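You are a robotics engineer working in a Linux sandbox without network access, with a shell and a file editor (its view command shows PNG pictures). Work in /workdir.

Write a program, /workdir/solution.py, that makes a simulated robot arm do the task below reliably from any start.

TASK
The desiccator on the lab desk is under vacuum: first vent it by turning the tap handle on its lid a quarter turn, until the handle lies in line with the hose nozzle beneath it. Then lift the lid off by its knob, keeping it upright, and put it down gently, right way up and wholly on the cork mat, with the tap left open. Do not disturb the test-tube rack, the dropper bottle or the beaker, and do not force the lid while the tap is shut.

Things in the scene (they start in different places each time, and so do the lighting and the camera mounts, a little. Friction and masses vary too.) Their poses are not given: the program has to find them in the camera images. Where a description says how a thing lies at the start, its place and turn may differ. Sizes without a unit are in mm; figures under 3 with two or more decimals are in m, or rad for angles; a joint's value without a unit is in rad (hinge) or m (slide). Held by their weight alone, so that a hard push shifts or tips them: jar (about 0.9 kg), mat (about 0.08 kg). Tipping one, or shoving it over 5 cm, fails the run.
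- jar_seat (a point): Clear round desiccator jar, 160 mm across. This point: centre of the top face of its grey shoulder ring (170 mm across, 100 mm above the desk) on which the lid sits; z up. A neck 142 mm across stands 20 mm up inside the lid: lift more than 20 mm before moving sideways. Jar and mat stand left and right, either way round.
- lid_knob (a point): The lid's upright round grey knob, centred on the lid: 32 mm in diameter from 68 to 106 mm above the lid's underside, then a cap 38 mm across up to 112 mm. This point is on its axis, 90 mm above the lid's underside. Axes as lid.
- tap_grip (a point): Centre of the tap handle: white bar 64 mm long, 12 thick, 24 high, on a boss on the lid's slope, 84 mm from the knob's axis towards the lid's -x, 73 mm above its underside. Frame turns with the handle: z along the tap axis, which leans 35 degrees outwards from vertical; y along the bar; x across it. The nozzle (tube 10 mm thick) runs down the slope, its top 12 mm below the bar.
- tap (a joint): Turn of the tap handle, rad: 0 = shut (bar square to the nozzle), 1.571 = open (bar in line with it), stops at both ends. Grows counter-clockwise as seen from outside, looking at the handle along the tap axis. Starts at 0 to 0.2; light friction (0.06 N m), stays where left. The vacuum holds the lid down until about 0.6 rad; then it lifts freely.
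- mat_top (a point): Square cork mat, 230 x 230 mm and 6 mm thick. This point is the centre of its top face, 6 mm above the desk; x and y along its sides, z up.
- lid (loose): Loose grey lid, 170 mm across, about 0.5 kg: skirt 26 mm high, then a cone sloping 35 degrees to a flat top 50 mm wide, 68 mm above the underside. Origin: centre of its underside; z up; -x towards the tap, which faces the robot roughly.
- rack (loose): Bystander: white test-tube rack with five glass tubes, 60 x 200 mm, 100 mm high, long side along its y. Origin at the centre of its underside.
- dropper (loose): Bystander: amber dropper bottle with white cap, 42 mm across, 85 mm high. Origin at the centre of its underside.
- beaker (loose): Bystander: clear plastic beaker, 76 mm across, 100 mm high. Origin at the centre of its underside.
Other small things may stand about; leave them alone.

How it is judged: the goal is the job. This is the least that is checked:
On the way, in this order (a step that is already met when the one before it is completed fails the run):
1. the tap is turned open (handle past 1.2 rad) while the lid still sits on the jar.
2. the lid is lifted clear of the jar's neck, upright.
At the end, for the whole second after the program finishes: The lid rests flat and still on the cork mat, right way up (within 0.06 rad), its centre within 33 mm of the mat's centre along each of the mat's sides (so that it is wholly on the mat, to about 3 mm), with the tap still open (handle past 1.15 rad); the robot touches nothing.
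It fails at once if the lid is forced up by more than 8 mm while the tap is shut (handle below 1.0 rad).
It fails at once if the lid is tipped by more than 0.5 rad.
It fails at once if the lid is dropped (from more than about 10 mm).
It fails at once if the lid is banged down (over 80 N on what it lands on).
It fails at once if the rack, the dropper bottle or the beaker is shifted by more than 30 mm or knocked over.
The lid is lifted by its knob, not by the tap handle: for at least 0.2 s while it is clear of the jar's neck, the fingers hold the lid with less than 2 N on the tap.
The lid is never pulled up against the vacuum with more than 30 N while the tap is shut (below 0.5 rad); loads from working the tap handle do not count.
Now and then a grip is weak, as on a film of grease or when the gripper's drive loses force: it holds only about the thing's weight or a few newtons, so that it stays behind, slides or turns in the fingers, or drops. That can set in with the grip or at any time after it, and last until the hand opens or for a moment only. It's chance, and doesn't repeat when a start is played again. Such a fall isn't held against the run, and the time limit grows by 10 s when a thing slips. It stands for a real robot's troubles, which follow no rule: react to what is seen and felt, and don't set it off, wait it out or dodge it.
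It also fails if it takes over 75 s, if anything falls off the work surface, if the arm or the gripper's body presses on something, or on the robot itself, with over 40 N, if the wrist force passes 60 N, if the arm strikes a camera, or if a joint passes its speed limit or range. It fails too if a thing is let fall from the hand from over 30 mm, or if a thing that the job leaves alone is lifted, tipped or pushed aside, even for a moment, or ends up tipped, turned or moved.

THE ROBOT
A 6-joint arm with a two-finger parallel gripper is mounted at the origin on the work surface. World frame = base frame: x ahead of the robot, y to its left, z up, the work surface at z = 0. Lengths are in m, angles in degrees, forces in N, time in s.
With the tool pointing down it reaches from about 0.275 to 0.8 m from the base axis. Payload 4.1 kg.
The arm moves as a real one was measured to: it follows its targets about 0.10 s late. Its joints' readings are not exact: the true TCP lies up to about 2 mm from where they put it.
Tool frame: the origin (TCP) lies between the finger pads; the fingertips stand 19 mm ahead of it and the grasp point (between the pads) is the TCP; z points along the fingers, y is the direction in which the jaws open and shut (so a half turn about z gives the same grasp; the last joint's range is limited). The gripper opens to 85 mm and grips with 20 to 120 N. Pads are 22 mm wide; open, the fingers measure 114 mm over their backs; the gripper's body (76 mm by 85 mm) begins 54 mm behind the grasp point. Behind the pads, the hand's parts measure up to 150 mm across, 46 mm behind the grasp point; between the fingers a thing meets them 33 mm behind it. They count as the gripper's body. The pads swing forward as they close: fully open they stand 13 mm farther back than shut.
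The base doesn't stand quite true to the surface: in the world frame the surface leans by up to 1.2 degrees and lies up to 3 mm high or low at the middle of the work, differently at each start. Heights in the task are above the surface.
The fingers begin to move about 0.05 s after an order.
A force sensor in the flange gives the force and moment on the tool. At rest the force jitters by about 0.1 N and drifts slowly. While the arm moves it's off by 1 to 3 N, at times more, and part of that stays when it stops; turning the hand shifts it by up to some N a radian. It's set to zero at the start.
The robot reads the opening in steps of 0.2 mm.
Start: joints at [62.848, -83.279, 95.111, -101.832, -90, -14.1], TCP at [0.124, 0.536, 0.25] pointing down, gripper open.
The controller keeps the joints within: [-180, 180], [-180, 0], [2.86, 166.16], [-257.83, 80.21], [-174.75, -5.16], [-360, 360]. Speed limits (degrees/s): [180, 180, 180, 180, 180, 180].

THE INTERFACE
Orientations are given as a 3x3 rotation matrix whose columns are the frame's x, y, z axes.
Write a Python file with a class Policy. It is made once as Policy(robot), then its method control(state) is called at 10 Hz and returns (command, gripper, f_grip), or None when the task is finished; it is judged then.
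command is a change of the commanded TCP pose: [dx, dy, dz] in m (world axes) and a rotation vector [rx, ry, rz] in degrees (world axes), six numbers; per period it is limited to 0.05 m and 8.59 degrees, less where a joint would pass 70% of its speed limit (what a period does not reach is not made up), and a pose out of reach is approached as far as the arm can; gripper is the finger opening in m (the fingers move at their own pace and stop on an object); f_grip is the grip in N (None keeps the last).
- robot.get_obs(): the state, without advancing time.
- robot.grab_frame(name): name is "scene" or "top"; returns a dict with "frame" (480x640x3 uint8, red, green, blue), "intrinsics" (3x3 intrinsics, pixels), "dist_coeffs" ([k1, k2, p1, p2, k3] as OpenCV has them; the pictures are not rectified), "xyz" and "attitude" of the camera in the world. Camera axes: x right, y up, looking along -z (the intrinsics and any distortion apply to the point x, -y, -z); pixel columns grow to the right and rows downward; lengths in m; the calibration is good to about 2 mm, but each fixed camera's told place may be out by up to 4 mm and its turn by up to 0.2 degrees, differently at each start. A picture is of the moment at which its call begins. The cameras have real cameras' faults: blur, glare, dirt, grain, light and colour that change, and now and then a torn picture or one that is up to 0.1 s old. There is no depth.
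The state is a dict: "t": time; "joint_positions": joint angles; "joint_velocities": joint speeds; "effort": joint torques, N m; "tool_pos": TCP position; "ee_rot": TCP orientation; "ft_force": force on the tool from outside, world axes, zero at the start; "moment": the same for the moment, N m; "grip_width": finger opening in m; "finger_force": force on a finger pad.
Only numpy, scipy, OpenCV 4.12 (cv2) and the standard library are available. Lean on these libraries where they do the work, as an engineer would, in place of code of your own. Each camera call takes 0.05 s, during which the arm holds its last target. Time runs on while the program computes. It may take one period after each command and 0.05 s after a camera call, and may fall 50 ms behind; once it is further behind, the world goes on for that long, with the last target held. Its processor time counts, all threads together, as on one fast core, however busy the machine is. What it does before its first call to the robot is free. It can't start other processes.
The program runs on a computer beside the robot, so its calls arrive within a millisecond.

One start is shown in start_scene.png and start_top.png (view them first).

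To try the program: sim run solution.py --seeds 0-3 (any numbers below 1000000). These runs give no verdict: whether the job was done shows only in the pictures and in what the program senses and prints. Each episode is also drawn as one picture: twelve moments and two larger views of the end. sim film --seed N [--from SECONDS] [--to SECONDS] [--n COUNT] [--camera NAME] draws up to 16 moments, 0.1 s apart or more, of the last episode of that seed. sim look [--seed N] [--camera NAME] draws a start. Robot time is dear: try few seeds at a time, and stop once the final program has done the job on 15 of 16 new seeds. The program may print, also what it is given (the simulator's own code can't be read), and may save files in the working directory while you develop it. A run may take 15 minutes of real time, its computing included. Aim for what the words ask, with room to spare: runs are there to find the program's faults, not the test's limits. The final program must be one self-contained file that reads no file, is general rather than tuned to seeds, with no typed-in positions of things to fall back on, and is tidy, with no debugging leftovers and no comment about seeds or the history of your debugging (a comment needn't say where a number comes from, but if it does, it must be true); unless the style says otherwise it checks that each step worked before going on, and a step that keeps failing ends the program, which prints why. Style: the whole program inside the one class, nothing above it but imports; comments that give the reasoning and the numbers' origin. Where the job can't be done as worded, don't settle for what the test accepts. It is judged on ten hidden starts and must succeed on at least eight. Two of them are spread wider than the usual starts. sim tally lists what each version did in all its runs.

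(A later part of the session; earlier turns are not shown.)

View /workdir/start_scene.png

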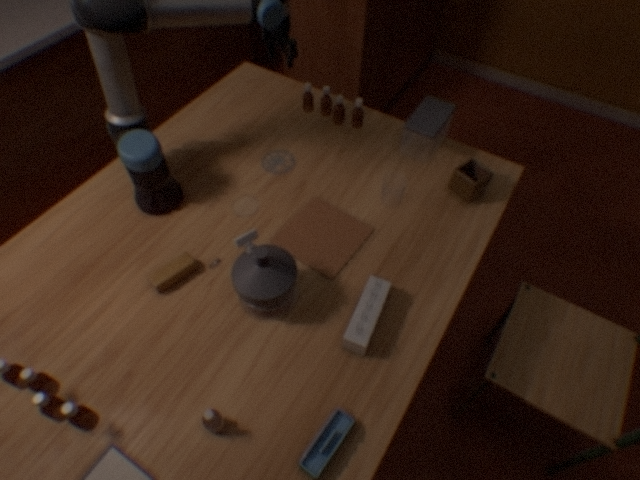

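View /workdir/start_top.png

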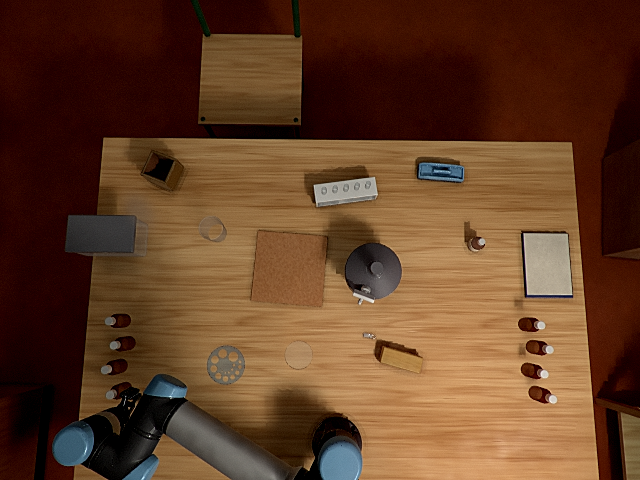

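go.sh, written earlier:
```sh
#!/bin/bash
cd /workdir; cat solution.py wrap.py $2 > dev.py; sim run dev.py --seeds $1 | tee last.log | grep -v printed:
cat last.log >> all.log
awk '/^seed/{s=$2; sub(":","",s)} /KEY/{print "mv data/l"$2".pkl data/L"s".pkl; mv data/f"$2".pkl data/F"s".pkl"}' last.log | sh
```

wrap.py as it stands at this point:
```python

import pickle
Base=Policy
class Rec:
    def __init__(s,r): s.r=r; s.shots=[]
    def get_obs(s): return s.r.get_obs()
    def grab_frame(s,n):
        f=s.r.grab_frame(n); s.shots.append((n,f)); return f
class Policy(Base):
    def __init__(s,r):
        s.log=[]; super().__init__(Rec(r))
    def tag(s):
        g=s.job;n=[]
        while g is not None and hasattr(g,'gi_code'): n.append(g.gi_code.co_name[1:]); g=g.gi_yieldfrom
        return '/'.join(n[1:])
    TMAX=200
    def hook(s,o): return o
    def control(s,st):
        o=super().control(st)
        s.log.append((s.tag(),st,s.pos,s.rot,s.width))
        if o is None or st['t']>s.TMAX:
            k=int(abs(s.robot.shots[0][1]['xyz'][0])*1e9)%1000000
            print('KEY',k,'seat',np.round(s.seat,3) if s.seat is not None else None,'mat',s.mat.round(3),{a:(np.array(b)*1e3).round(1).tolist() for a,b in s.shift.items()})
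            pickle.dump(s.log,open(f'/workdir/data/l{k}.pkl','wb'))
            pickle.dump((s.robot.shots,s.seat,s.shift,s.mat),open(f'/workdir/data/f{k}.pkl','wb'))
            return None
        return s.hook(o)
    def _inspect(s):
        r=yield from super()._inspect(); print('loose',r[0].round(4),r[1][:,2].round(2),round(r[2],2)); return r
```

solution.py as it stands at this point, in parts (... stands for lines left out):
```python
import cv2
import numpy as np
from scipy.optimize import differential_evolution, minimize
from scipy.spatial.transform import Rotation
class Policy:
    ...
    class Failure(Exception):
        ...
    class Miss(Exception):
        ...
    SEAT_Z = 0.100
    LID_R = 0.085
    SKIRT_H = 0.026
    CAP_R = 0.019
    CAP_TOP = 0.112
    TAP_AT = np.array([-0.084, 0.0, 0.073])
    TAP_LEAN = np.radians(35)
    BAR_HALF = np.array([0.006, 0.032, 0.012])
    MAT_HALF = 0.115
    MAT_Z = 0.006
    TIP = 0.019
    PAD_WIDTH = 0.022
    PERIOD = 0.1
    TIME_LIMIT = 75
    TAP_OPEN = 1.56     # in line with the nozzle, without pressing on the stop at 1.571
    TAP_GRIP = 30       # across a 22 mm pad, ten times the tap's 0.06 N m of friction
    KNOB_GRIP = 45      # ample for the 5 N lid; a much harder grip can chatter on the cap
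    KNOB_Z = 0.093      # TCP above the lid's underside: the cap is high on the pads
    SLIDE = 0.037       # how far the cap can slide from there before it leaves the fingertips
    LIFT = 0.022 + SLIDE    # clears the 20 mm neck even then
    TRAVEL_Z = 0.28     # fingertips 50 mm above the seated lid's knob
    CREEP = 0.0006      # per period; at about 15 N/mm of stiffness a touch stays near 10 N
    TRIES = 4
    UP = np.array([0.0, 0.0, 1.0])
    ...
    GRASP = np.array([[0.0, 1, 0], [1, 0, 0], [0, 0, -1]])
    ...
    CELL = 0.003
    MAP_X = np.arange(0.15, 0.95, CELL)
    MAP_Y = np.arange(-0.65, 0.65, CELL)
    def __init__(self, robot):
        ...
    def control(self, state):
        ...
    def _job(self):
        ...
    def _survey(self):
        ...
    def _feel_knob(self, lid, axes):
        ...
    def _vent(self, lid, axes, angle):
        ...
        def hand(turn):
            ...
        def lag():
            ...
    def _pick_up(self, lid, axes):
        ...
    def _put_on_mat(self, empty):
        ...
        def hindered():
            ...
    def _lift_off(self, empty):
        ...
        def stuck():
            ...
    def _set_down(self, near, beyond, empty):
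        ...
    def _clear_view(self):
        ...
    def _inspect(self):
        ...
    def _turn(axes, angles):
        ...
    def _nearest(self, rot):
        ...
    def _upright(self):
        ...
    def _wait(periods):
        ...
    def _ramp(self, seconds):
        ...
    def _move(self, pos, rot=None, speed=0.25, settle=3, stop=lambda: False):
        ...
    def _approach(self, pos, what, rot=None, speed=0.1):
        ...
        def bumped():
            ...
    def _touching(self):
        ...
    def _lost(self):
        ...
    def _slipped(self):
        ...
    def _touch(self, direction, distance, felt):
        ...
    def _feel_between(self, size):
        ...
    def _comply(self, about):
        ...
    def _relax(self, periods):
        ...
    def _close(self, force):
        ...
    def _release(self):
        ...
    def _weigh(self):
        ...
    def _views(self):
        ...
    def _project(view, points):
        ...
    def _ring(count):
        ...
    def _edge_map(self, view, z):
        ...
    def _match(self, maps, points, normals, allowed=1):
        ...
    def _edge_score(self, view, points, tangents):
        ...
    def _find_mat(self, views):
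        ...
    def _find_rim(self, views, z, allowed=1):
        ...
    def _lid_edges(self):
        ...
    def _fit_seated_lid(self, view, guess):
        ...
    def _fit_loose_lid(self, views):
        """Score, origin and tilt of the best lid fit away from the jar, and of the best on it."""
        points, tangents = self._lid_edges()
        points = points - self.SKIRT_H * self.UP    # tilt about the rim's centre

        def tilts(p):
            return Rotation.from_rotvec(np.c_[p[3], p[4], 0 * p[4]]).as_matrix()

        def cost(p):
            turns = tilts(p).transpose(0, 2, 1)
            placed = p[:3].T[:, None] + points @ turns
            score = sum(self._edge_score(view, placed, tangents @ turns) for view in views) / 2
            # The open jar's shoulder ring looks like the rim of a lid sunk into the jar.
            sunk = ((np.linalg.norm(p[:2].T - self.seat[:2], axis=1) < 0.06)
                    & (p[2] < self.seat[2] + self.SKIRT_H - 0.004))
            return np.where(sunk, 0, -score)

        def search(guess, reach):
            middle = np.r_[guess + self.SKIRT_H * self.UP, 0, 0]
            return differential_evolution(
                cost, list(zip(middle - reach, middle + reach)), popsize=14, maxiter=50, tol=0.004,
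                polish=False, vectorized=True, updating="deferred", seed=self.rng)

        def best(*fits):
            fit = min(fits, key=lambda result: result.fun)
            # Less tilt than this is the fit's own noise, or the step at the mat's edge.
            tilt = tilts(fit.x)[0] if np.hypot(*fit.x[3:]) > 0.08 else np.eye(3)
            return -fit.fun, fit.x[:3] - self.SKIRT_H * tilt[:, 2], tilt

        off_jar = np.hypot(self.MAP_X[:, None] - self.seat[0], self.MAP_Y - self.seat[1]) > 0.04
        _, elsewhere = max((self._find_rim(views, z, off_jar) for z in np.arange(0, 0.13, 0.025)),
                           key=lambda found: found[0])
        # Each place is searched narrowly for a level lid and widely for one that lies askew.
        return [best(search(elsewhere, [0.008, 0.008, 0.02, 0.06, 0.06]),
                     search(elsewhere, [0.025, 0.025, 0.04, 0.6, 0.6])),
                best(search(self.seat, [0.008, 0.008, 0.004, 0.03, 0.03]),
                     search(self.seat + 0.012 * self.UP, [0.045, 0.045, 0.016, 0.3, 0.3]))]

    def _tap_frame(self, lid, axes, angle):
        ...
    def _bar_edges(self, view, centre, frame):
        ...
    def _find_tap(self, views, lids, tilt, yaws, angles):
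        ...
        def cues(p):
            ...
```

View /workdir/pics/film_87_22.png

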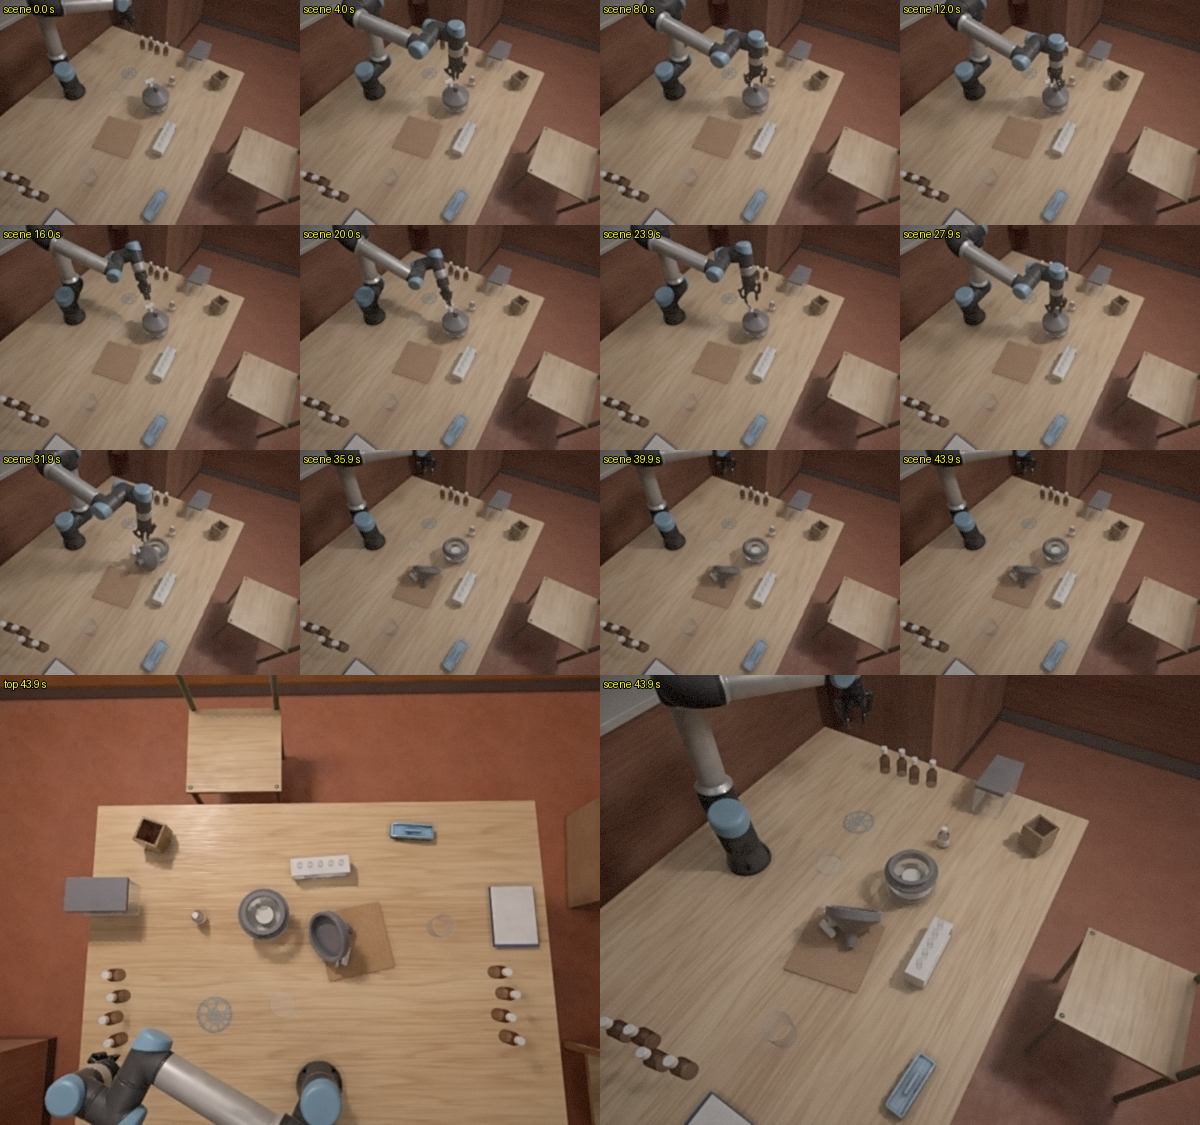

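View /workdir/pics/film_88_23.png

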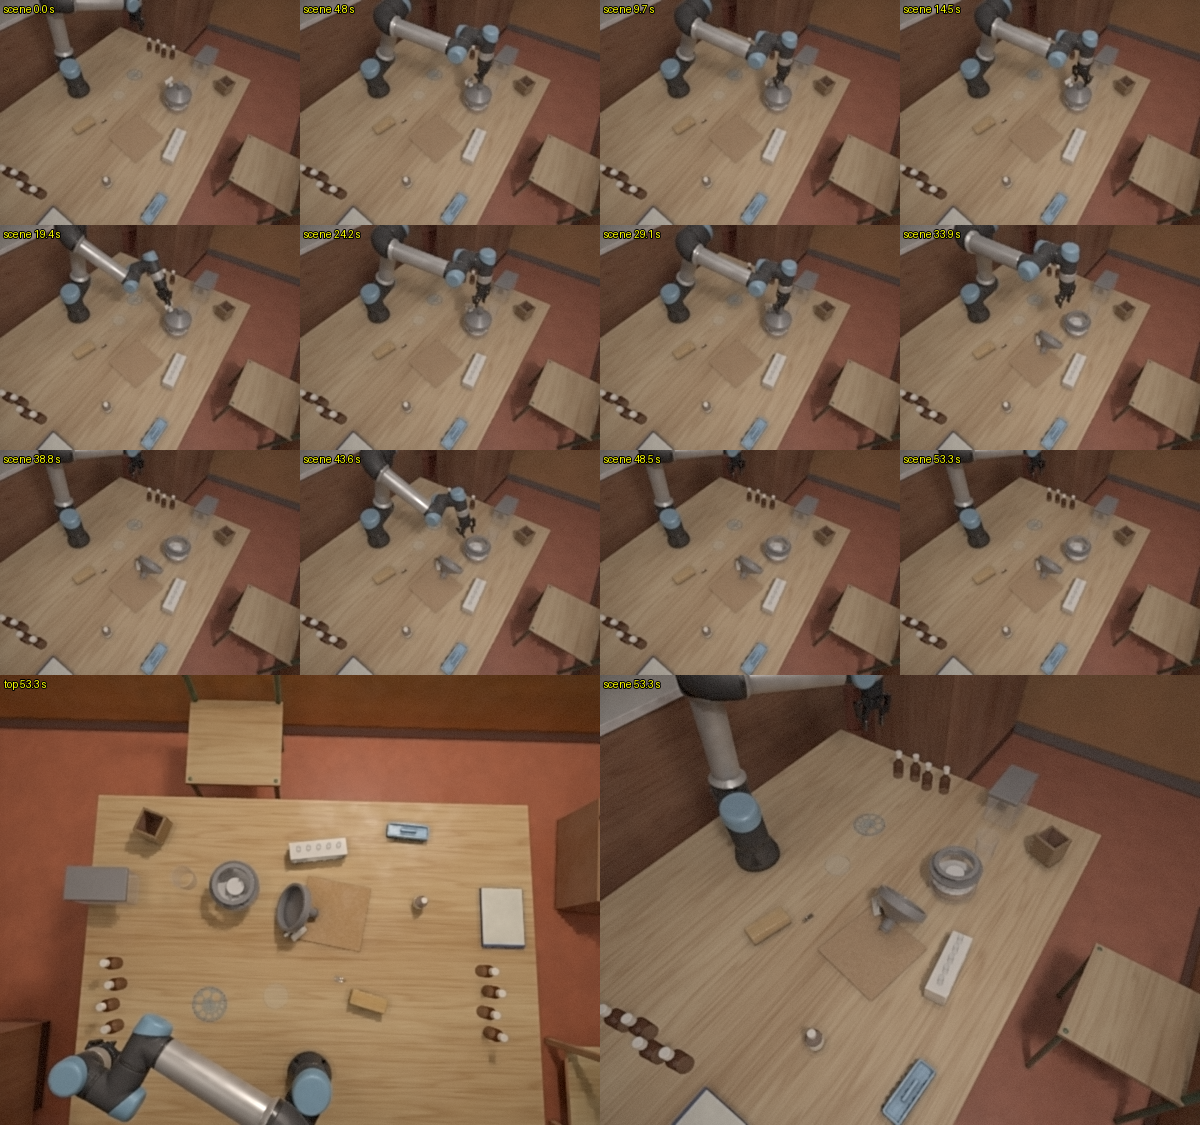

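```bash
cd /workdir; cp edh.py ed5.py; cat >> ed5.py <<'E'
block('''            # The open jar's shoulder ring looks''','''        def search(''','''            return -score * possible(p[0], p[1], p[2] - self.SKIRT_H)

''')
rep('''        def cost(p):
            turns''','''        def from_jar(x, y):
            return np.hypot(x - self.seat[0], y - self.seat[1])

        def possible(x, y, z):
            # The jar's own rings look like rims, but below its seat there is no room for a
            # lid, even one that leans on it, within 130 mm of its axis.
            return (from_jar(x, y) > 0.13) | (z > self.seat[2] - 0.005)

        def cost(p):
            turns''')
block('''        off_jar = np.hypot''','''        # Each place is searched''','''        x, y = self.MAP_X[:, None], self.MAP_Y
        _, elsewhere = max((self._find_rim(views, z, possible(x, y, z) & (from_jar(x, y) > 0.04))
                            for z in np.arange(0, 0.13, 0.025)), key=lambda found: found[0])
''')
open('solution.py','w').write(s)
E
python3 ed5.py; sed -i 's/pickle.dump((s.robot.shots,/pickle.dump((s.robot.shots[:36],/' wrap.py; sed -n 1,440p solution.py; awk 'length>100' solution.py
```

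```text
import cv2
import numpy as np
from scipy.optimize import differential_evolution, minimize
from scipy.spatial.transform import Rotation


class Policy:
    """Vent the desiccator, then move its lid onto the cork mat.

    Outlines of known size are fitted to the edges in both cameras. Their calibration
    leaves several mm of error, enough for a stiff grip to rock the jar, so knob and tap
    are located by light touch before they are gripped. The job is a generator that
    yields once per control period; a step that fails for good raises Failure.
    Units are m, rad, N and s. A lid pose is its origin and its axes.
    """

    class Failure(Exception):
        """The job cannot go on."""

    class Miss(Exception):
        """A step went wrong in a way that a fresh look may put right."""

    # Sizes from the task description.
    SEAT_Z = 0.100
    LID_R = 0.085
    SKIRT_H = 0.026
    CAP_R = 0.019
    CAP_TOP = 0.112
    TAP_AT = np.array([-0.084, 0.0, 0.073])
    TAP_LEAN = np.radians(35)
    BAR_HALF = np.array([0.006, 0.032, 0.012])
    MAT_HALF = 0.115
    MAT_Z = 0.006
    TIP = 0.019
    PAD_WIDTH = 0.022
    PERIOD = 0.1
    TIME_LIMIT = 75

    TAP_OPEN = 1.56     # in line with the nozzle, without pressing on the stop at 1.571
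    TAP_GRIP = 30       # across a 22 mm pad, ten times the tap's 0.06 N m of friction
    KNOB_GRIP = 45      # ample for the 5 N lid; a much harder grip can chatter on the cap
    KNOB_Z = 0.093      # TCP above the lid's underside: the cap is high on the pads
    SLIDE = 0.037       # how far the cap can slide from there before it leaves the fingertips
    LIFT = 0.022 + SLIDE    # clears the 20 mm neck even then
    TRAVEL_Z = 0.28     # fingertips 50 mm above the seated lid's knob
    CREEP = 0.0006      # per period; at about 15 N/mm of stiffness a touch stays near 10 N
    TRIES = 4

    UP = np.array([0.0, 0.0, 1.0])
    # Tool axes in a thing's frame: fingers along its -z, jaws along its x.
    GRASP = np.array([[0.0, 1, 0], [1, 0, 0], [0, 0, -1]])

    # Search map: the desk ahead of the robot, in cells of about one top-camera pixel.
    CELL = 0.003
    MAP_X = np.arange(0.15, 0.95, CELL)
    MAP_Y = np.arange(-0.65, 0.65, CELL)

    def __init__(self, robot):
        self.robot = robot
        self.state = robot.get_obs()
        self.pos = np.array(self.state["tool_pos"])     # commanded pose
        self.rot = np.array(self.state["ee_rot"])
        self.width, self.grip = 0.085, self.TAP_GRIP
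        self.park = np.r_[self.pos[:2], self.TRAVEL_Z]  # at its start the arm hides nothing
        self.shift = {"top": 0.0, "scene": 0.0}         # camera corrections, learnt by touch
        self.seat = self.mat = self.mat_yaw = None
        self.tap_score = None                           # how plainly the tap shows in this light
        self.held, self.slid = None, False              # see _slipped
        self.rng = np.random.default_rng(0)
        self.job = self._job()

    def control(self, state):
        self.state = state
        pos, rot = self.pos, self.rot
        try:
            next(self.job)
        except StopIteration:
            return None
        except self.Failure as why:
            print(f"Giving up at {state['t']:.1f} s: {why}.")
            return None
        turn = Rotation.from_matrix(self.rot @ rot.T).as_rotvec(degrees=True)
        return np.r_[self.pos - pos, turn], self.width, self.grip

    # ------------------------------------------------------------------ the job

    def _job(self):
        for _ in range(self.TRIES):
            try:
                seen, axes, angle = yield from self._survey()
                lid = yield from self._feel_knob((seen["top"] + seen["scene"]) / 2, axes)
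                yield from self._vent(lid, axes, angle)
                break
            except self.Miss as why:
                print(f"Looking again: {why}.")
                yield from self._clear_view()
        else:
            raise self.Failure("the hand keeps missing the knob or the tap")

        self.seat = lid
        self.shift = {name: lid - place for name, place in seen.items()}
        # The desk leans, so the jar's height error tells only part of the mat's.
        self.mat = self.mat + self.shift["top"] * [1, 1, 0.3]

        for _ in range(self.TRIES):
            try:
                empty = yield from self._pick_up(lid, axes)
                yield from self._put_on_mat(empty)
                if self.state["t"] > self.TIME_LIMIT - 9:   # a last look takes up to 9 s
                    yield from self._move(self.pos + 0.06 * self.UP)
                    print("The lid was felt to land on the mat; no time is left to look at it.")
                    return
            except self.Miss as why:
                print(f"Looking again: {why}.")
            yield from self._clear_view()
            lid, axes, angle = yield from self._inspect()
            off = np.abs((lid - self.mat) @ self._turn("z", self.mat_yaw))[:2].max()
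            # Wholly on the mat, with 5 mm left for the measurement's error.
            if off < self.MAT_HALF - self.LID_R - 0.005 and axes[2, 2] > np.cos(0.06):
                if angle < 1.2:
                    raise self.Failure("the lid is on the mat, but its tap does not look open")
                print(f"Done: lid {off * 1e3:.0f} mm off the mat's centre, tap at {angle:.2f} rad.")
                return
            print("The lid is not on the mat; fetching it again.")
            above = lid + 0.145 * axes[:, 2]
            yield from self._move(np.r_[above[:2], self.TRAVEL_Z], speed=0.42, settle=0)
        raise self.Failure("the lid keeps missing the mat")

    def _survey(self):
        """Find the mat; return each camera's lid origin, the lid's axes and the tap's turn."""
        for _ in range(self.TRIES):
            views = self._views()
            mat_score, self.mat, self.mat_yaw = self._find_mat(views)
            lid_score, guess = self._find_rim(views, self.SEAT_Z)
            seen = {v["name"]: self._fit_seated_lid(v, guess) for v in views}
            # The tap faces the robot roughly and starts between 0 and 0.2 rad.
            tap_score, axes, angle = self._find_tap(
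                views, list(seen.values()), np.eye(3), np.arange(-1.6, 1.6, 0.04), [0.1])
            yield
            # Each bound is about half of what the thing scores in poor light.
            if mat_score > 0.35 and lid_score > 0.45 and tap_score > 0.15:
                self.tap_score = tap_score
                return seen, axes, np.clip(angle, 0, 0.2)
        raise self.Failure(f"cannot make out the things (scores: mat {mat_score:.2f}, "
                           f"lid {lid_score:.2f}, tap {tap_score:.2f})")

    def _feel_knob(self, lid, axes):
        """Touch the knob's cap on top and from two sides; return the corrected lid origin."""
        self.width = 0.014      # both fingertips land on the cap
        across = self._nearest(axes @ self._turn("z", np.pi / 2) @ self.GRASP)
        yield from self._move(self.park, settle=0)
        yield from self._move(np.r_[lid[:2], self.TRAVEL_Z], across, speed=0.42, settle=0)
        # The desk's lean and offset leave the height unsure by about 10 mm.
        contact = lid + (self.CAP_TOP + self.TIP) * self.UP
        yield from self._approach(contact + 0.014 * self.UP, "the knob", speed=0.15)
        if not (yield from self._touch(-self.UP, 0.030, self._touching)):
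            raise self.Miss("the knob is not where the cameras saw it")
        lid = lid + (self.state["tool_pos"] - contact) * self.UP

        yield from self._move(self.pos + 0.005 * self.UP, settle=0)
        self.width = 0.066      # 14 mm of room on each side of the cap
        yield from self._wait(3)
        for rot in (across, axes @ self.GRASP):
            yield from self._approach(lid + self.CAP_TOP * self.UP, "the knob", rot)
            lid = lid + (yield from self._feel_between(2 * self.CAP_R))
            self.width = 0.066
        yield from self._move(lid + 0.145 * self.UP, settle=0)
        return lid

    def _vent(self, lid, axes, angle):
        """Grip the handle along the tap's axis and turn it in line with the nozzle."""
        def hand(turn):
            return self._tap_frame(lid, axes, turn)[1] @ self.GRASP

        def lag():
            # A bar that trails the hand wedges the jaws apart by the pads' edges.
            return np.arctan((self.state["grip_width"] - thickness) / self.PAD_WIDTH)

        thickness = 2 * self.BAR_HALF[0]
        centre, frame = self._tap_frame(lid, axes, angle)
        axis = frame[:, 2]
        hold = centre + 0.015 * axis    # pads on the bar's top 16 mm, above its thicker hub
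        self.width = 0.032
        yield from self._approach(hold + 0.04 * axis, "the tap handle", hand(angle), speed=0.2)
        yield from self._approach(hold, "the tap handle")
        hold = hold + (yield from self._feel_between(thickness))
        for _ in range(self.TRIES):
            yield from self._move(hold, hand(angle), settle=1)
            yield from self._close(self.TAP_GRIP)
            if self.state["grip_width"] < thickness - 0.004:
                raise self.Miss("the fingers missed the tap handle")
            start = angle
            for share in self._ramp(abs(self.TAP_OPEN - start) / 1.0):   # at up to 1 rad/s
                angle = start + share * (self.TAP_OPEN - start)
                self.rot = hand(angle)
                self._comply(hold)
                yield
                if lag() > 0.15:
                    break
            for _ in range(3):
                self._comply(hold)
                yield
            behind = lag()
            angle -= max(behind, 0)
            self.width = max(0.032, self.state["grip_width"] + 0.01)
            yield from self._wait(3)
            if behind < -0.15:
                raise self.Failure("the tap handle left the fingers")
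            if angle > self.TAP_OPEN - 0.05:
                yield from self._move(hold + 0.04 * axis, settle=0)
                yield from self._move(self.pos + 0.03 * self.UP, settle=0)
                return
            print("The tap handle slipped; gripping it again.")
        raise self.Failure("the tap does not turn")

    def _pick_up(self, lid, axes):
        """Lift the lid by its knob to carrying height; return the empty hand's force reading."""
        knob = lid + self.KNOB_Z * axes[:, 2]
        # Jaws square to the tap's direction keep the fingers well away from the handle.
        across = self._nearest(axes @ self._turn("z", np.pi / 2) @ self.GRASP)
        # Unless it is partly on the mat already, the lid travels above the 100 mm bystanders.
        low = lid[2] < 0.02 and np.linalg.norm((lid - self.mat)[:2]) < 0.17
        height = self.KNOB_Z + self.LIFT + (lid[2] if low else max(lid[2], self.seat[2]))
        away = (lid - self.seat) * [1, 1, 0]
        beside_jar = lid[2] < self.seat[2] - 0.02 and np.linalg.norm(away) < 2 * self.LID_R + 0.01
        self.width = 0.056
        yield from self._approach(lid + 0.145 * axes[:, 2], "the knob", across, speed=0.2)
        for _ in range(self.TRIES):
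            yield from self._approach(knob, "the knob")
            knob = knob + (yield from self._feel_between(2 * self.CAP_R))
            yield from self._move(knob, settle=1)
            empty = yield from self._weigh()
            yield from self._close(self.KNOB_GRIP)
            if self._lost():
                yield from self._release()
                raise self.Miss("the fingers missed the knob")
            self.held, self.slid = self.state["grip_width"], False
            if (yield from self._lift_off(empty)):
                if beside_jar:      # come out from under the shoulder ring first
                    yield from self._move(self.pos + 0.08 * away + 0.01 * self.UP, settle=0)
                if (yield from self._move(np.r_[self.pos[:2], height], speed=0.12, settle=1,
                                          stop=self._slipped)):
                    return empty
            print("The lid slipped or stuck; setting it back.")
            yield from self._set_down(knob[2], 0.002, empty)
            # Let go well above where it was taken, the lid may be perched on the neck.
            unsure = self._lost() or self.pos[2] > knob[2] + 0.015 or beside_jar
            yield from self._release()
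            if unsure:
                raise self.Miss("the lid may not be back in its place")
        raise self.Failure("the lid keeps slipping or sticking")

    def _put_on_mat(self, empty):
        """Carry the lid upright to the mat, land it by feel and let go."""
        def hindered():
            return self._lost() or self.state["ft_force"][2] > empty + 6

        # A lid that starts to slide now is carried on: the mat is the best place for it to land.
        yield from self._move(np.r_[self.mat[:2], self.pos[2]], self._upright(), speed=0.35,
                              settle=0, stop=self._lost)
        # Go down fast only as far as is surely free: the desk's lean leaves the mat's
        # height unsure by about 10 mm, and the lid may have slid down unnoticed.
        rest, doubt = self.mat[2] + self.KNOB_Z, 0.012
        if not self._lost():
            yield from self._move(np.r_[self.mat[:2], rest + doubt + self.SLIDE], speed=0.2,
                                  settle=0, stop=hindered)
        if not (yield from self._set_down(rest + doubt, 3 * doubt, empty)):
            raise self.Failure("no mat is felt under the lid")
        if self.slid:
            print("The lid slipped on its way.")
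        lost = self._lost()
        yield from self._release()
        if lost:
            raise self.Miss("the lid fell from the fingers")

    def _lift_off(self, empty):
        """Ease the lid up a little without ever forcing it; tell whether it hangs freely."""
        def stuck():
            return empty - self.state["ft_force"][2] > 11   # lid 5 N, with the jar 14 N

        start = self.pos
        if (yield from self._touch(self.UP, 0.004, stuck)):
            return False
        # Pads dragging up the knob feel much like the lid's weight. A dip tells them
        # apart: a lid that stayed behind then pushes back, one that came along still hangs.
        yield from self._move(start + 0.009 * self.UP, settle=1)
        yield from self._move(start + 0.004 * self.UP, settle=1)
        hangs = empty - (yield from self._weigh()) > 2
        self.held, self.slid = self.state["grip_width"], not hangs
        return not self._slipped()

    def _set_down(self, near, beyond, empty):
        """Lower the hand until the lid is borne or gone; tell whether that happened.

        Contact is expected from the height `near` down to `beyond` below it.
        """
        while self.pos[2] > near - beyond:
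            # A sliding lid is not slowed for landing, so that it is down before it falls.
            step = 2 * self.CREEP if self._slipped() or self.pos[2] > near else self.CREEP
            self.pos = self.pos - step * self.UP
            yield
            if self._lost():
                return True
            if self.state["ft_force"][2] > empty + 2:
                self.pos = self.pos + 0.7 * step * self.UP  # the arm is about a step behind
                yield from self._wait(2)
                # Never let go on one reading: a hanging lid also sags the arm by 0.4 mm.
                if self.state["tool_pos"][2] > self.pos[2] - 0.0001:
                    yield from self._relax(3)
                    return True
        return False

    def _clear_view(self):
        """Back the empty hand out along its fingers and take the arm out of the pictures."""
        yield from self._move(self.pos - 0.06 * self.rot[:, 2], settle=0)
        yield from self._move(np.r_[self.pos[:2], max(self.pos[2], self.TRAVEL_Z)],
                              speed=0.35, settle=0)
        yield from self._move(self.park, self._upright(), speed=0.42)

    def _inspect(self):
        """Find the lid wherever it lies now; return its origin and axes and the tap's turn."""
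        yaws, angles = np.arange(-np.pi, np.pi, 0.04), np.linspace(0.1, self.TAP_OPEN, 3)
        for _ in range(self.TRIES):
            views = self._views()
            found = []
            for rim_score, lid, tilt in self._fit_loose_lid(views):
                # The open jar has a rim much like the lid's, but no tap.
                tap_score, axes, angle = self._find_tap(views, [lid, lid], tilt, yaws, angles)
                if tap_score > 0.45 * self.tap_score:
                    found.append((rim_score + 0.3 * tap_score, lid, axes, angle))
            yield
            if found:
                # A falling lid may have nudged the mat.
                score, mat, yaw = self._find_mat(views)
                if score > 0.35 and np.linalg.norm(mat - self.mat) < 0.06:
                    self.mat, self.mat_yaw = np.r_[mat[:2], self.mat[2]], yaw
                yield
                return max(found, key=lambda fit: fit[0])[1:]
        raise self.Failure("the lid is nowhere to be seen the right way up")

    # ------------------------------------------------------------------ moving and feeling

    @staticmethod
    def _turn(axes, angles):
        return Rotation.from_euler(axes, angles).as_matrix()

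    def _nearest(self, rot):
        """Of a grasp and its half turn, the one nearer to the hand's present turn."""
        return rot if rot[:, 1] @ self.rot[:, 1] >= 0 else rot * [-1, -1, 1]

    def _upright(self):
        """The hand's orientation, swung the shortest way to point straight down."""
        return Rotation.align_vectors(-self.UP, self.rot[:, 2])[0].as_matrix() @ self.rot

    @staticmethod
    def _wait(periods):
        for _ in range(periods):
            yield

    def _ramp(self, seconds):
        """Shares of a smooth move, one per period; `seconds` is its time at top speed."""
        count = max(3, int(np.ceil(np.pi / 2 * seconds / self.PERIOD)))
        return (1 - np.cos(np.pi * np.arange(1, count + 1) / count)) / 2

    def _move(self, pos, rot=None, speed=0.25, settle=3, stop=lambda: False):
        """Move in a straight line; tell whether it got there before `stop` held."""
        start, base = self.pos, self.rot
        turn = Rotation.from_matrix((base if rot is None else rot) @ base.T).as_rotvec()
        # 1.3 rad/s stays under the limit of 8.59 degrees a period.
        seconds = max(np.linalg.norm(pos - start) / speed, np.linalg.norm(turn) / 1.3)
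        for share in np.r_[self._ramp(seconds), np.ones(settle)]:
            self.pos = start + share * (pos - start)
            self.rot = Rotation.from_rotvec(share * turn).as_matrix() @ base
            yield
            if stop():
                return False
        return True

    def _approach(self, pos, what, rot=None, speed=0.1):
        """Bring the empty hand to rest at pos, touching nothing on the way."""
        def bumped():
            # 15 N is well above the wrist sensor's error in the vertical.
            return self._touching() or self.state["ft_force"][2] > free + 15

        free = self.state["ft_force"][2]
        rot = self.rot if rot is None else rot
        for _ in range(self.TRIES):
            if not (yield from self._move(pos, rot, speed, stop=bumped)):
                self.pos = self.state["tool_pos"] - 0.002 * self.rot[:, 2]
                yield
                raise self.Miss(f"the hand met something on the way to {what}")
            twist = Rotation.from_matrix(self.state["ee_rot"] @ rot.T).magnitude()
            if np.linalg.norm(self.state["tool_pos"] - pos) < 0.0004 and twist < 0.005:
                return
            # The controller drops what a period cannot reach: start anew from the true pose.
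            yield from self._wait(2)
            self.pos, self.rot = np.array(self.state["tool_pos"]), np.array(self.state["ee_rot"])
        raise self.Failure(f"the arm cannot reach {what}")

    def _touching(self):
        """Unlike the wrist sensor, the pads read zero until they meet something."""
        return self.state["finger_force"] > 0.2

    def _lost(self):
        """The jaws are narrower than any part of the knob."""
        return self.state["grip_width"] < 0.028

    def _slipped(self):
        """Whether the grip on the knob has faltered since the fingers closed on it.

        A sound grip keeps the opening to one 0.2 mm step and the pad force to about 1 N;
        a sliding knob changes the one and lowers the other.
        """
        self.slid = (self.slid or self._lost() or abs(self.state["grip_width"] - self.held) > 0.0003
                     or self.state["finger_force"] < 0.9 * self.KNOB_GRIP)
        return self.slid

    def _touch(self, direction, distance, felt):
        """Creep along direction until `felt` holds; tell whether it did within distance."""
        for _ in range(int(np.ceil(distance / self.CREEP))):
            if felt():
                return True
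            self.pos = self.pos + self.CREEP * direction
            yield
        return felt()

    def _feel_between(self, size):
        """Close the jaws slowly until one meets the thing; return its offset from the TCP."""
        free = np.array(self.state["moment"])
        offset = 0.0
        while self.width > size + 0.001:
            self.width = max(self.width - 0.0013, size + 0.001)
            yield
            if self._touching():
                # A push along tool y bends the wrist about -x; the long lever makes this
                # far clearer than the force itself.
                side = -np.sign((self.state["moment"] - free) @ self.rot[:, 0])
                offset = side * (self.state["grip_width"] - size) / 2
                break
        self.width += 0.006
```

```bash
cd /workdir; cp edh.py ed6.py; cat >> ed6.py <<'E'
rep('''        # The desk leans, so the jar's height error tells only part of the mat's.
        self.mat = self.mat + self.shift["top"] * [1, 1, 0.3]''','''        # The top camera's error holds for the mat too, but not in height: the desk leans.
        self.mat = self.mat + self.shift["top"] * [1, 1, 0]''')
rep('''                # Never let go on one reading: a hanging lid also sags the arm by 0.4 mm.
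                if self.state["tool_pos"][2] > self.pos[2] - 0.0001:
''','''                # Never let go on one reading. A hanging lid sags the arm by 0.4 mm: that
                # must be gone too, unless the push is beyond any error of the sensor.
                if (self.state["tool_pos"][2] > self.pos[2] - 0.0001
                        or self.state["ft_force"][2] > empty + 15):
''')
rep("# Let go well above where it was taken, the lid may be perched on the neck.","# If it stops well above where it was taken, the lid may be perched on the neck.")
rep("    SLIDE = 0.037","    HOVER = 0.145       # TCP above the lid's underside: fingertips 14 mm over the cap\n    SLIDE = 0.037")
rep("can slide from there before","can slide down the pads before")
s=s.replace("lid + 0.145 *","lid + self.HOVER *")
open('solution.py','w').write(s)
E
python3 ed6.py; cat > x5.py <<'E'

P1=Policy
class Policy(P1):
    def _job(s):
        yield from s._survey()
        yield from s._move(s.park)
        for x,y,yaw in ((.42,.03,0),(.42,.03,.8),(.42,.03,-.8),(.72,.33,-.7)):
            lid=np.array([x,y,.1]);axes=s._turn('z',yaw);t=s.state['t']
            yield from s._approach(lid+s.HOVER*s.UP,'a',axes@s.GRASP,speed=.4)
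            c,f=s._tap_frame(lid,axes,0);n=f[:,2];t=s.state['t']
            yield from s._approach(c+.055*n,'b',f@s.GRASP,speed=.2)
            print(yaw,s.state['joint_positions'].round(),round(s.state['t']-t,1))
            yield from s._approach(c+.015*n,'c')
            yield from s._move(s.pos,s._tap_frame(lid,axes,1.56)[1]@s.GRASP)
            yield from s._move(c+.055*n,settle=0)
            yield from s._move(s.pos+.03*s.UP,settle=0);t=s.state['t']
            yield from s._approach(lid+s.HOVER*s.UP,'d',axes@s._turn('z',np.pi/2)@s.GRASP,speed=.2)
            print('back',round(s.state['t']-t,1))
E
./go.sh 5 x5.py
```

```text
seed 5: ran (29.11 s, 0.81 s of it while the program computed)
  peaks (forces smoothed over 0.04 s; joint_speed as a share of its limit): {'wrist_N': 5.55, 'joint_speed': 0.52}
    0 [ -45. -156.  149. -109.  -66. -130.] 1.3
    back 1.3
    0.8 [ -62. -123.  134.  -89.  -57. -201.] 1.3
    back 1.3
    Giving up at 27.8 s: the arm cannot reach a.
    KEY 263528 seat None mat [0.555 0.124 0.006] {'top': 0.0, 'scene': 0.0}
seed 5 drawn, picture: /workdir/pics/film_90_5.png
1 run
```

```bash
cd /workdir; sed -i 's/(.42,.03,0),(.42,.03,.8),//' x5.py; ./go.sh 5 x5.py; sim run solution.py --seeds 1000-1007 | tee fin1.log | grep -v printed:
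```

```text
seed 5: ran (20.97 s, 0.78 s of it while the program computed)
  peaks (forces smoothed over 0.04 s; joint_speed as a share of its limit): {'wrist_N': 1.36, 'joint_speed': 0.54}
    -0.8 [  18. -112.  136. -131. -121.  -31.] 1.3
    back 1.3
    -0.7 [  33.  -57.   73. -118. -123.  -20.] 1.3
    back 1.3
    KEY 263528 seat None mat [0.555 0.124 0.006] {'top': 0.0, 'scene': 0.0}
seed 5 drawn, picture: /workdir/pics/film_91_5.png
1 run
seed 1000: ran (49.59 s, 2.09 s of it while the program computed)
  peaks (forces smoothed over 0.04 s; joint_speed as a share of its limit): {'wrist_N': 8.12, 'joint_speed': 0.66}
    Done: lid 5 mm off the mat's centre, tap at 1.55 rad.
seed 1001: ran (48.3 s, 2.2 s of it while the program computed)
  peaks (forces smoothed over 0.04 s; joint_speed as a share of its limit): {'wrist_N': 10.7, 'joint_speed': 0.41}
    Done: lid 2 mm off the mat's centre, tap at 1.56 rad.
seed 1002: ran (48.67 s, 2.37 s of it while the program computed)
  peaks (forces smoothed over 0.04 s; joint_speed as a share of its limit): {'wrist_N': 8.35, 'joint_speed': 0.5}
    Done: lid 1 mm off the mat's centre, tap at 1.54 rad.
seed 1003: ran (47.33 s, 2.23 s of it while the program computed)
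  peaks (forces smoothed over 0.04 s; joint_speed as a share of its limit): {'wrist_N': 12.55, 'joint_speed': 0.61}
    Done: lid 4 mm off the mat's centre, tap at 1.51 rad.
seed 1004: ran (55.75 s, 2.15 s of it while the program computed)
  peaks (forces smoothed over 0.04 s; joint_speed as a share of its limit): {'wrist_N': 7.85, 'joint_speed': 0.54}
    The lid slipped or stuck; setting it back.
    Done: lid 4 mm off the mat's centre, tap at 1.57 rad.
seed 1005: ran (47.9 s, 2.2 s of it while the program computed)
  peaks (forces smoothed over 0.04 s; joint_speed as a share of its limit): {'wrist_N': 6.92, 'joint_speed': 0.54}
    Done: lid 6 mm off the mat's centre, tap at 1.52 rad.
seed 1006: ran (47.83 s, 2.33 s of it while the program computed)
  peaks (forces smoothed over 0.04 s; joint_speed as a share of its limit): {'wrist_N': 6.99, 'joint_speed': 0.45}
    Done: lid 1 mm off the mat's centre, tap at 1.53 rad.
seed 1007: ran (48.34 s, 2.14 s of it while the program computed)
  peaks (forces smoothed over 0.04 s; joint_speed as a share of its limit): {'wrist_N': 8.69, 'joint_speed': 0.44}
    Done: lid 1 mm off the mat's centre, tap at 1.54 rad.
seed 1000 drawn, picture: /workdir/pics/film_99_1000.png
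seed 1001 drawn, picture: /workdir/pics/film_99_1001.png
seed 1002 drawn, picture: /workdir/pics/film_99_1002.png
seed 1003 drawn, picture: /workdir/pics/film_99_1003.png
seed 1004 drawn, picture: /workdir/pics/film_99_1004.png
seed 1005 drawn, picture: /workdir/pics/film_99_1005.png
seed 1006 drawn, picture: /workdir/pics/film_99_1006.png
seed 1007 drawn, picture: /workdir/pics/film_99_1007.png
8 run
```

```bash
cd /workdir; sim run solution.py --seeds 1008-1015 | tee fin2.log | grep -v -e printed: -e drawn
python3 - <<'E'
import cv2,glob,numpy as np
T=[]
for k in range(1000,1016):
    im=cv2.imread(sorted(glob.glob(f'/workdir/pics/film_*_{k}.png'))[-1])
    a=cv2.resize(im[0:225,0:300],(600,450))[90:370,170:470]; b=im[675:,600:][90:370,170:470]; c=im[675:,:600][110:390,140:500]
    t=np.hstack([a,b,c]).copy(); cv2.putText(t,str(k),(5,20),0,.7,(0,255,255),2); T.append(t)
cv2.imwrite('/workdir/ends.png',np.vstack([np.hstack(T[i:i+2]) for i in range(0,16,2)]))
E
sim tally | tail -40
```

View /workdir/ends.png

```text
seed 1008: ran (46.88 s, 2.27 s of it while the program computed)
  peaks (forces smoothed over 0.04 s; joint_speed as a share of its limit): {'wrist_N': 8.23, 'joint_speed': 0.61}
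    Done: lid 4 mm off the mat's centre, tap at 1.50 rad.
seed 1009: ran (49.41 s, 2.21 s of it while the program computed)
  peaks (forces smoothed over 0.04 s; joint_speed as a share of its limit): {'wrist_N': 8.48, 'joint_speed': 0.54}
    Done: lid 3 mm off the mat's centre, tap at 1.50 rad.
seed 1010: ran (46.62 s, 2.22 s of it while the program computed)
  peaks (forces smoothed over 0.04 s; joint_speed as a share of its limit): {'wrist_N': 5.87, 'joint_speed': 0.45}
    Done: lid 5 mm off the mat's centre, tap at 1.50 rad.
seed 1011: ran (48.29 s, 2.19 s of it while the program computed)
  peaks (forces smoothed over 0.04 s; joint_speed as a share of its limit): {'wrist_N': 9.15, 'joint_speed': 0.42}
    Done: lid 1 mm off the mat's centre, tap at 1.56 rad.
seed 1012: ran (46.68 s, 2.17 s of it while the program computed)
  peaks (forces smoothed over 0.04 s; joint_speed as a share of its limit): {'wrist_N': 8.04, 'joint_speed': 0.57}
    Done: lid 1 mm off the mat's centre, tap at 1.59 rad.
seed 1013: ran (55.64 s, 2.34 s of it while the program computed)
  peaks (forces smoothed over 0.04 s; joint_speed as a share of its limit): {'wrist_N': 9.58, 'joint_speed': 0.55}
    The lid slipped or stuck; setting it back.
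    Done: lid 3 mm off the mat's centre, tap at 1.60 rad.
seed 1014: ran (48.23 s, 2.23 s of it while the program computed)
  peaks (forces smoothed over 0.04 s; joint_speed as a share of its limit): {'wrist_N': 6.34, 'joint_speed': 0.42}
    Done: lid 3 mm off the mat's centre, tap at 1.53 rad.
seed 1015: ran (46.9 s, 2.5 s of it while the program computed)
  peaks (forces smoothed over 0.04 s; joint_speed as a share of its limit): {'wrist_N': 7.36, 'joint_speed': 0.53}
    Done: lid 2 mm off the mat's centre, tap at 1.53 rad.
8 run
versions 1-10: 80 runs
version 11, dev.py: 1 runs, on seeds 17; peak wrist force 6 N, highest fall 26 mm, largest shift of a thing to be left alone 0 mm
version 12, dev.py: 1 runs, on seeds 18; peak wrist force 7 N, highest fall 48 mm, largest shift of a thing to be left alone 0 mm
version 13, dev.py: 1 runs, on seeds 19; peak wrist force 6 N, highest fall 106 mm, largest shift of a thing to be left alone 0 mm
version 14, dev.py: 1 runs, on seeds 20; peak wrist force 9 N, highest fall 102 mm, largest shift of a thing to be left alone 2 mm
version 15, dev.py: 1 runs, on seeds 17; peak wrist force 6 N, highest fall 26 mm, largest shift of a thing to be left alone 0 mm
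version 16, dev.py: 1 runs, on seeds 21; peak wrist force 7 N, highest fall 26 mm, largest shift of a thing to be left alone 0 mm
version 17, dev.py: 1 runs, on seeds 22; peak wrist force 7 N, highest fall 25 mm, largest shift of a thing to be left alone 0 mm
version 18, dev.py: 1 runs, on seeds 23; peak wrist force 24 N, highest fall 25 mm, largest shift of a thing to be left alone 0 mm
version 19, dev.py: 1 runs, on seeds 24; peak wrist force 10 N, highest fall 35 mm, largest shift of a thing to be left alone 0 mm
version 20, dev.py: 1 runs, on seeds 5; peak wrist force 6 N, highest fall 0 mm, largest shift of a thing to be left alone 0 mm
version 21, dev.py: 1 runs, on seeds 5; peak wrist force 1 N, highest fall 0 mm, largest shift of a thing to be left alone 0 mm
version 22, solution.py as it stands: 16 runs, on seeds 1000-1015; peak wrist force 13 N, highest fall 0 mm, largest shift of a thing to be left alone 0 mm
```

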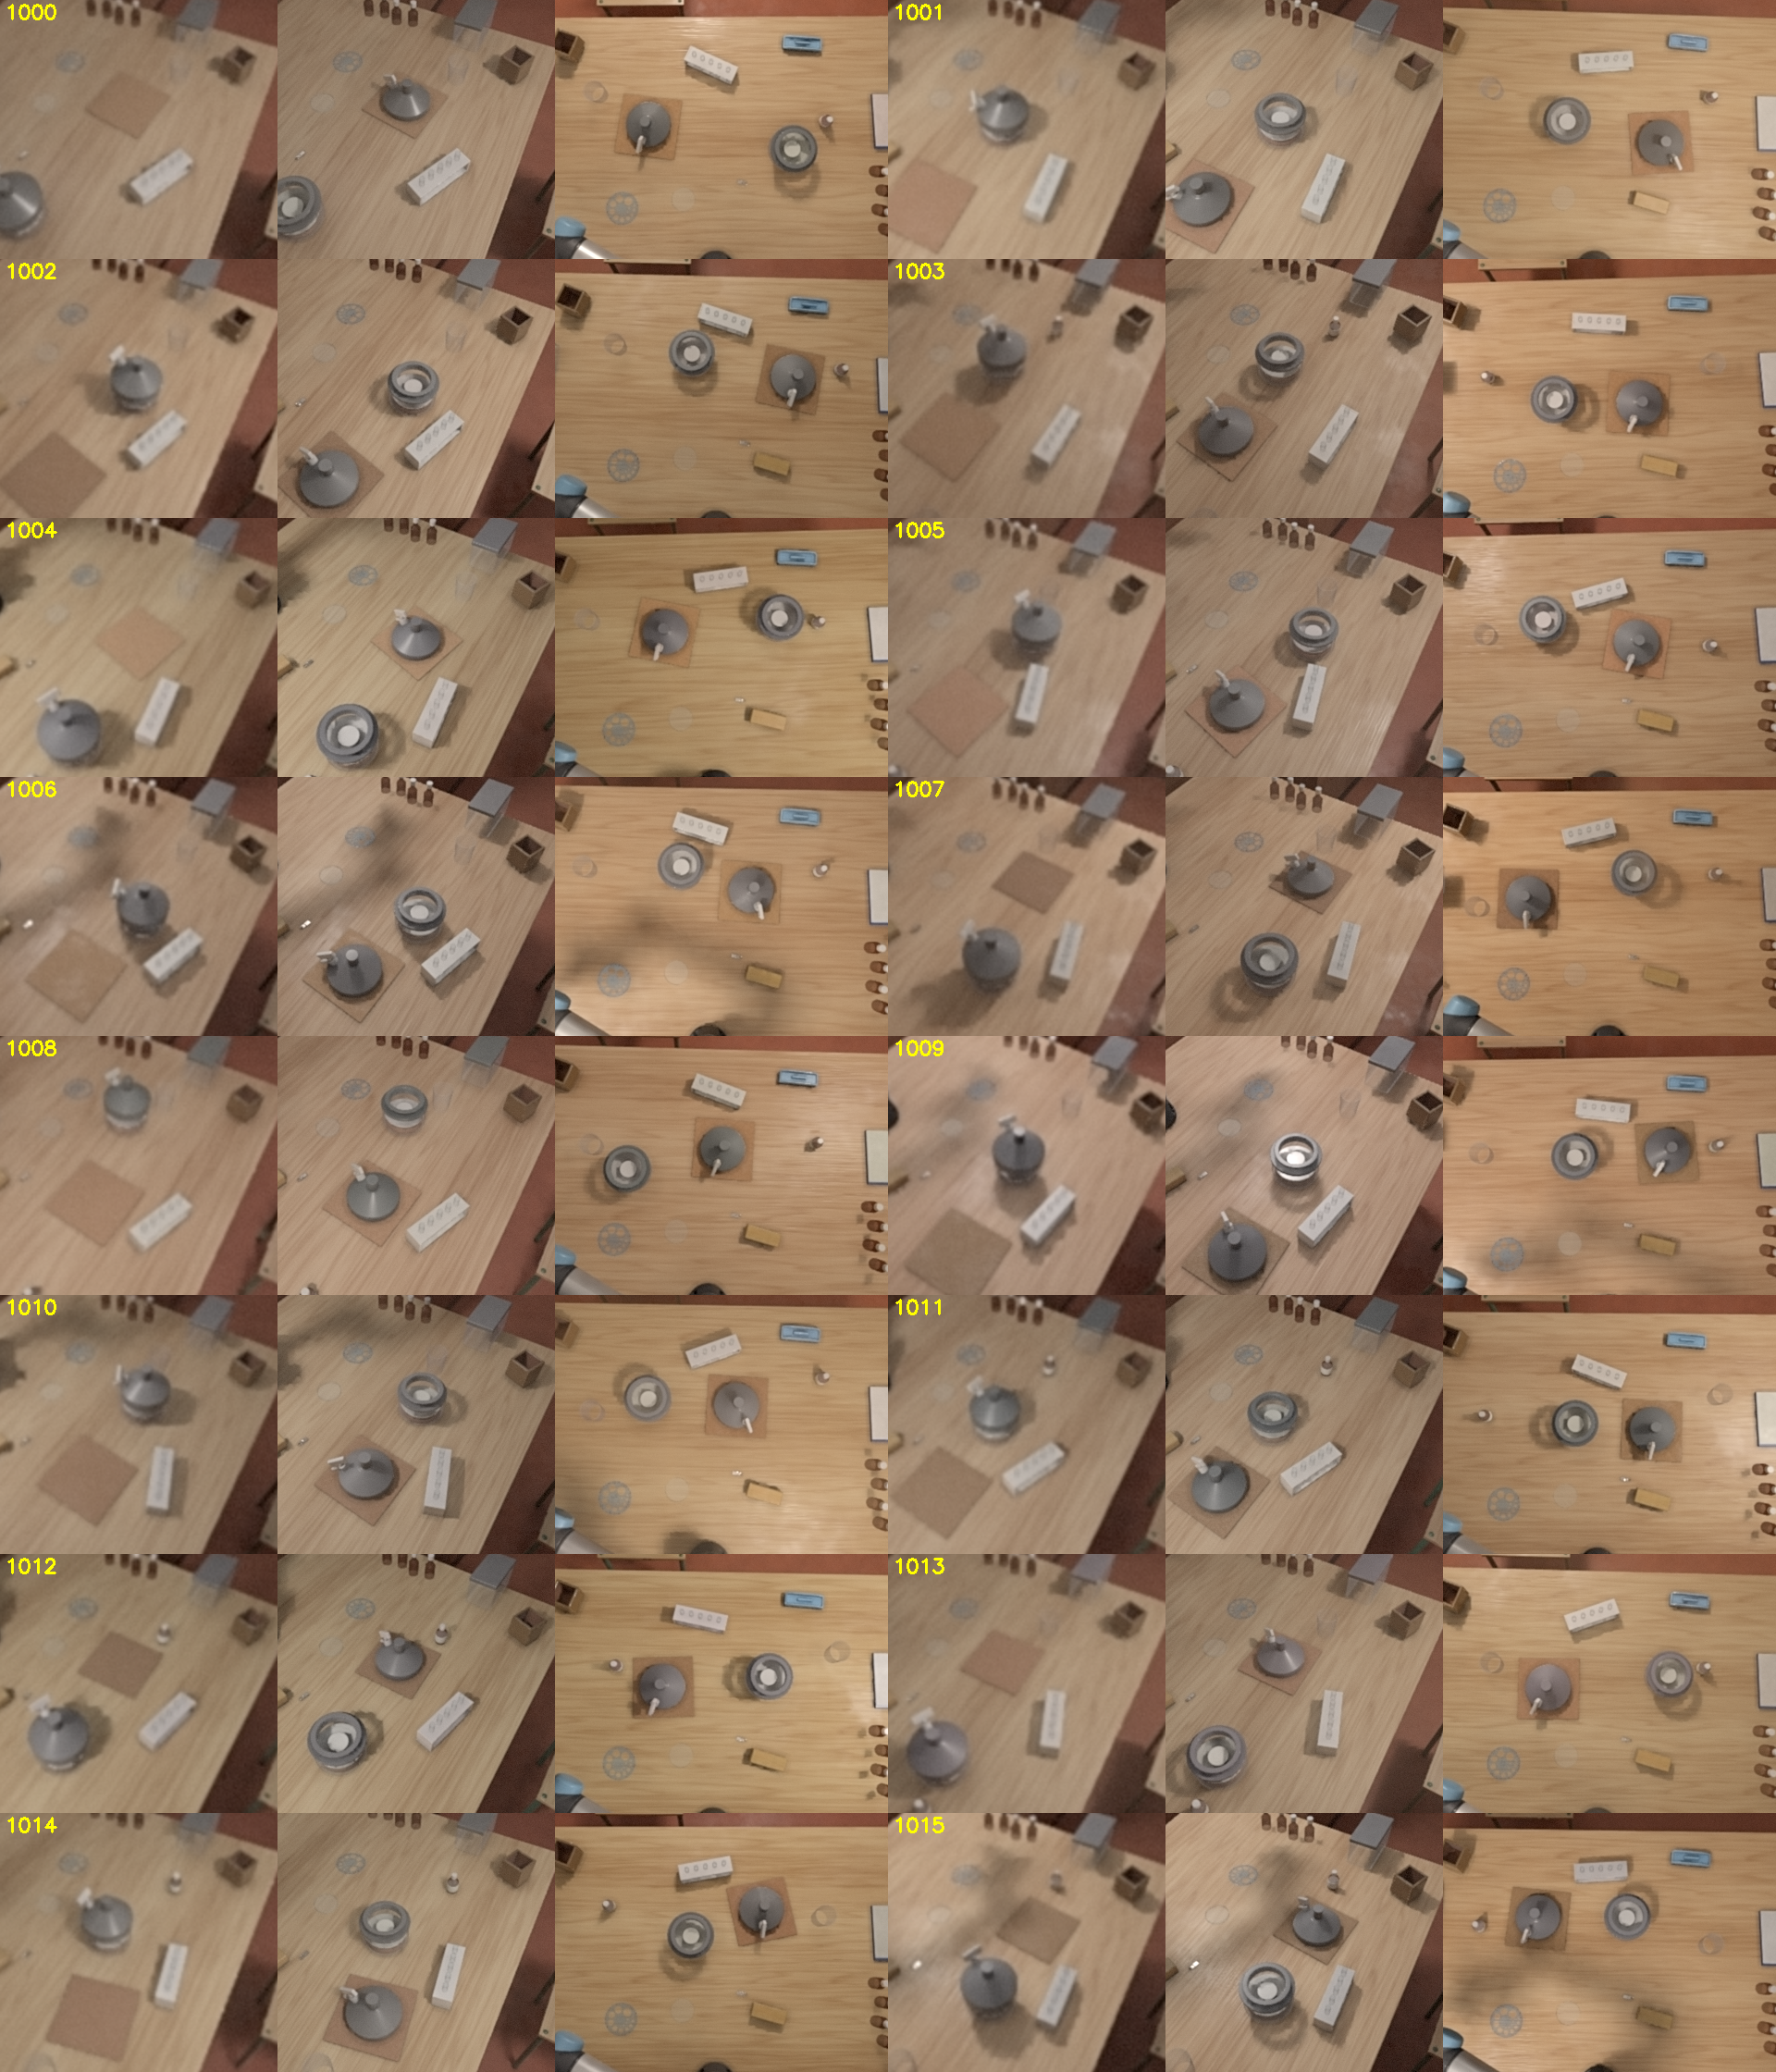

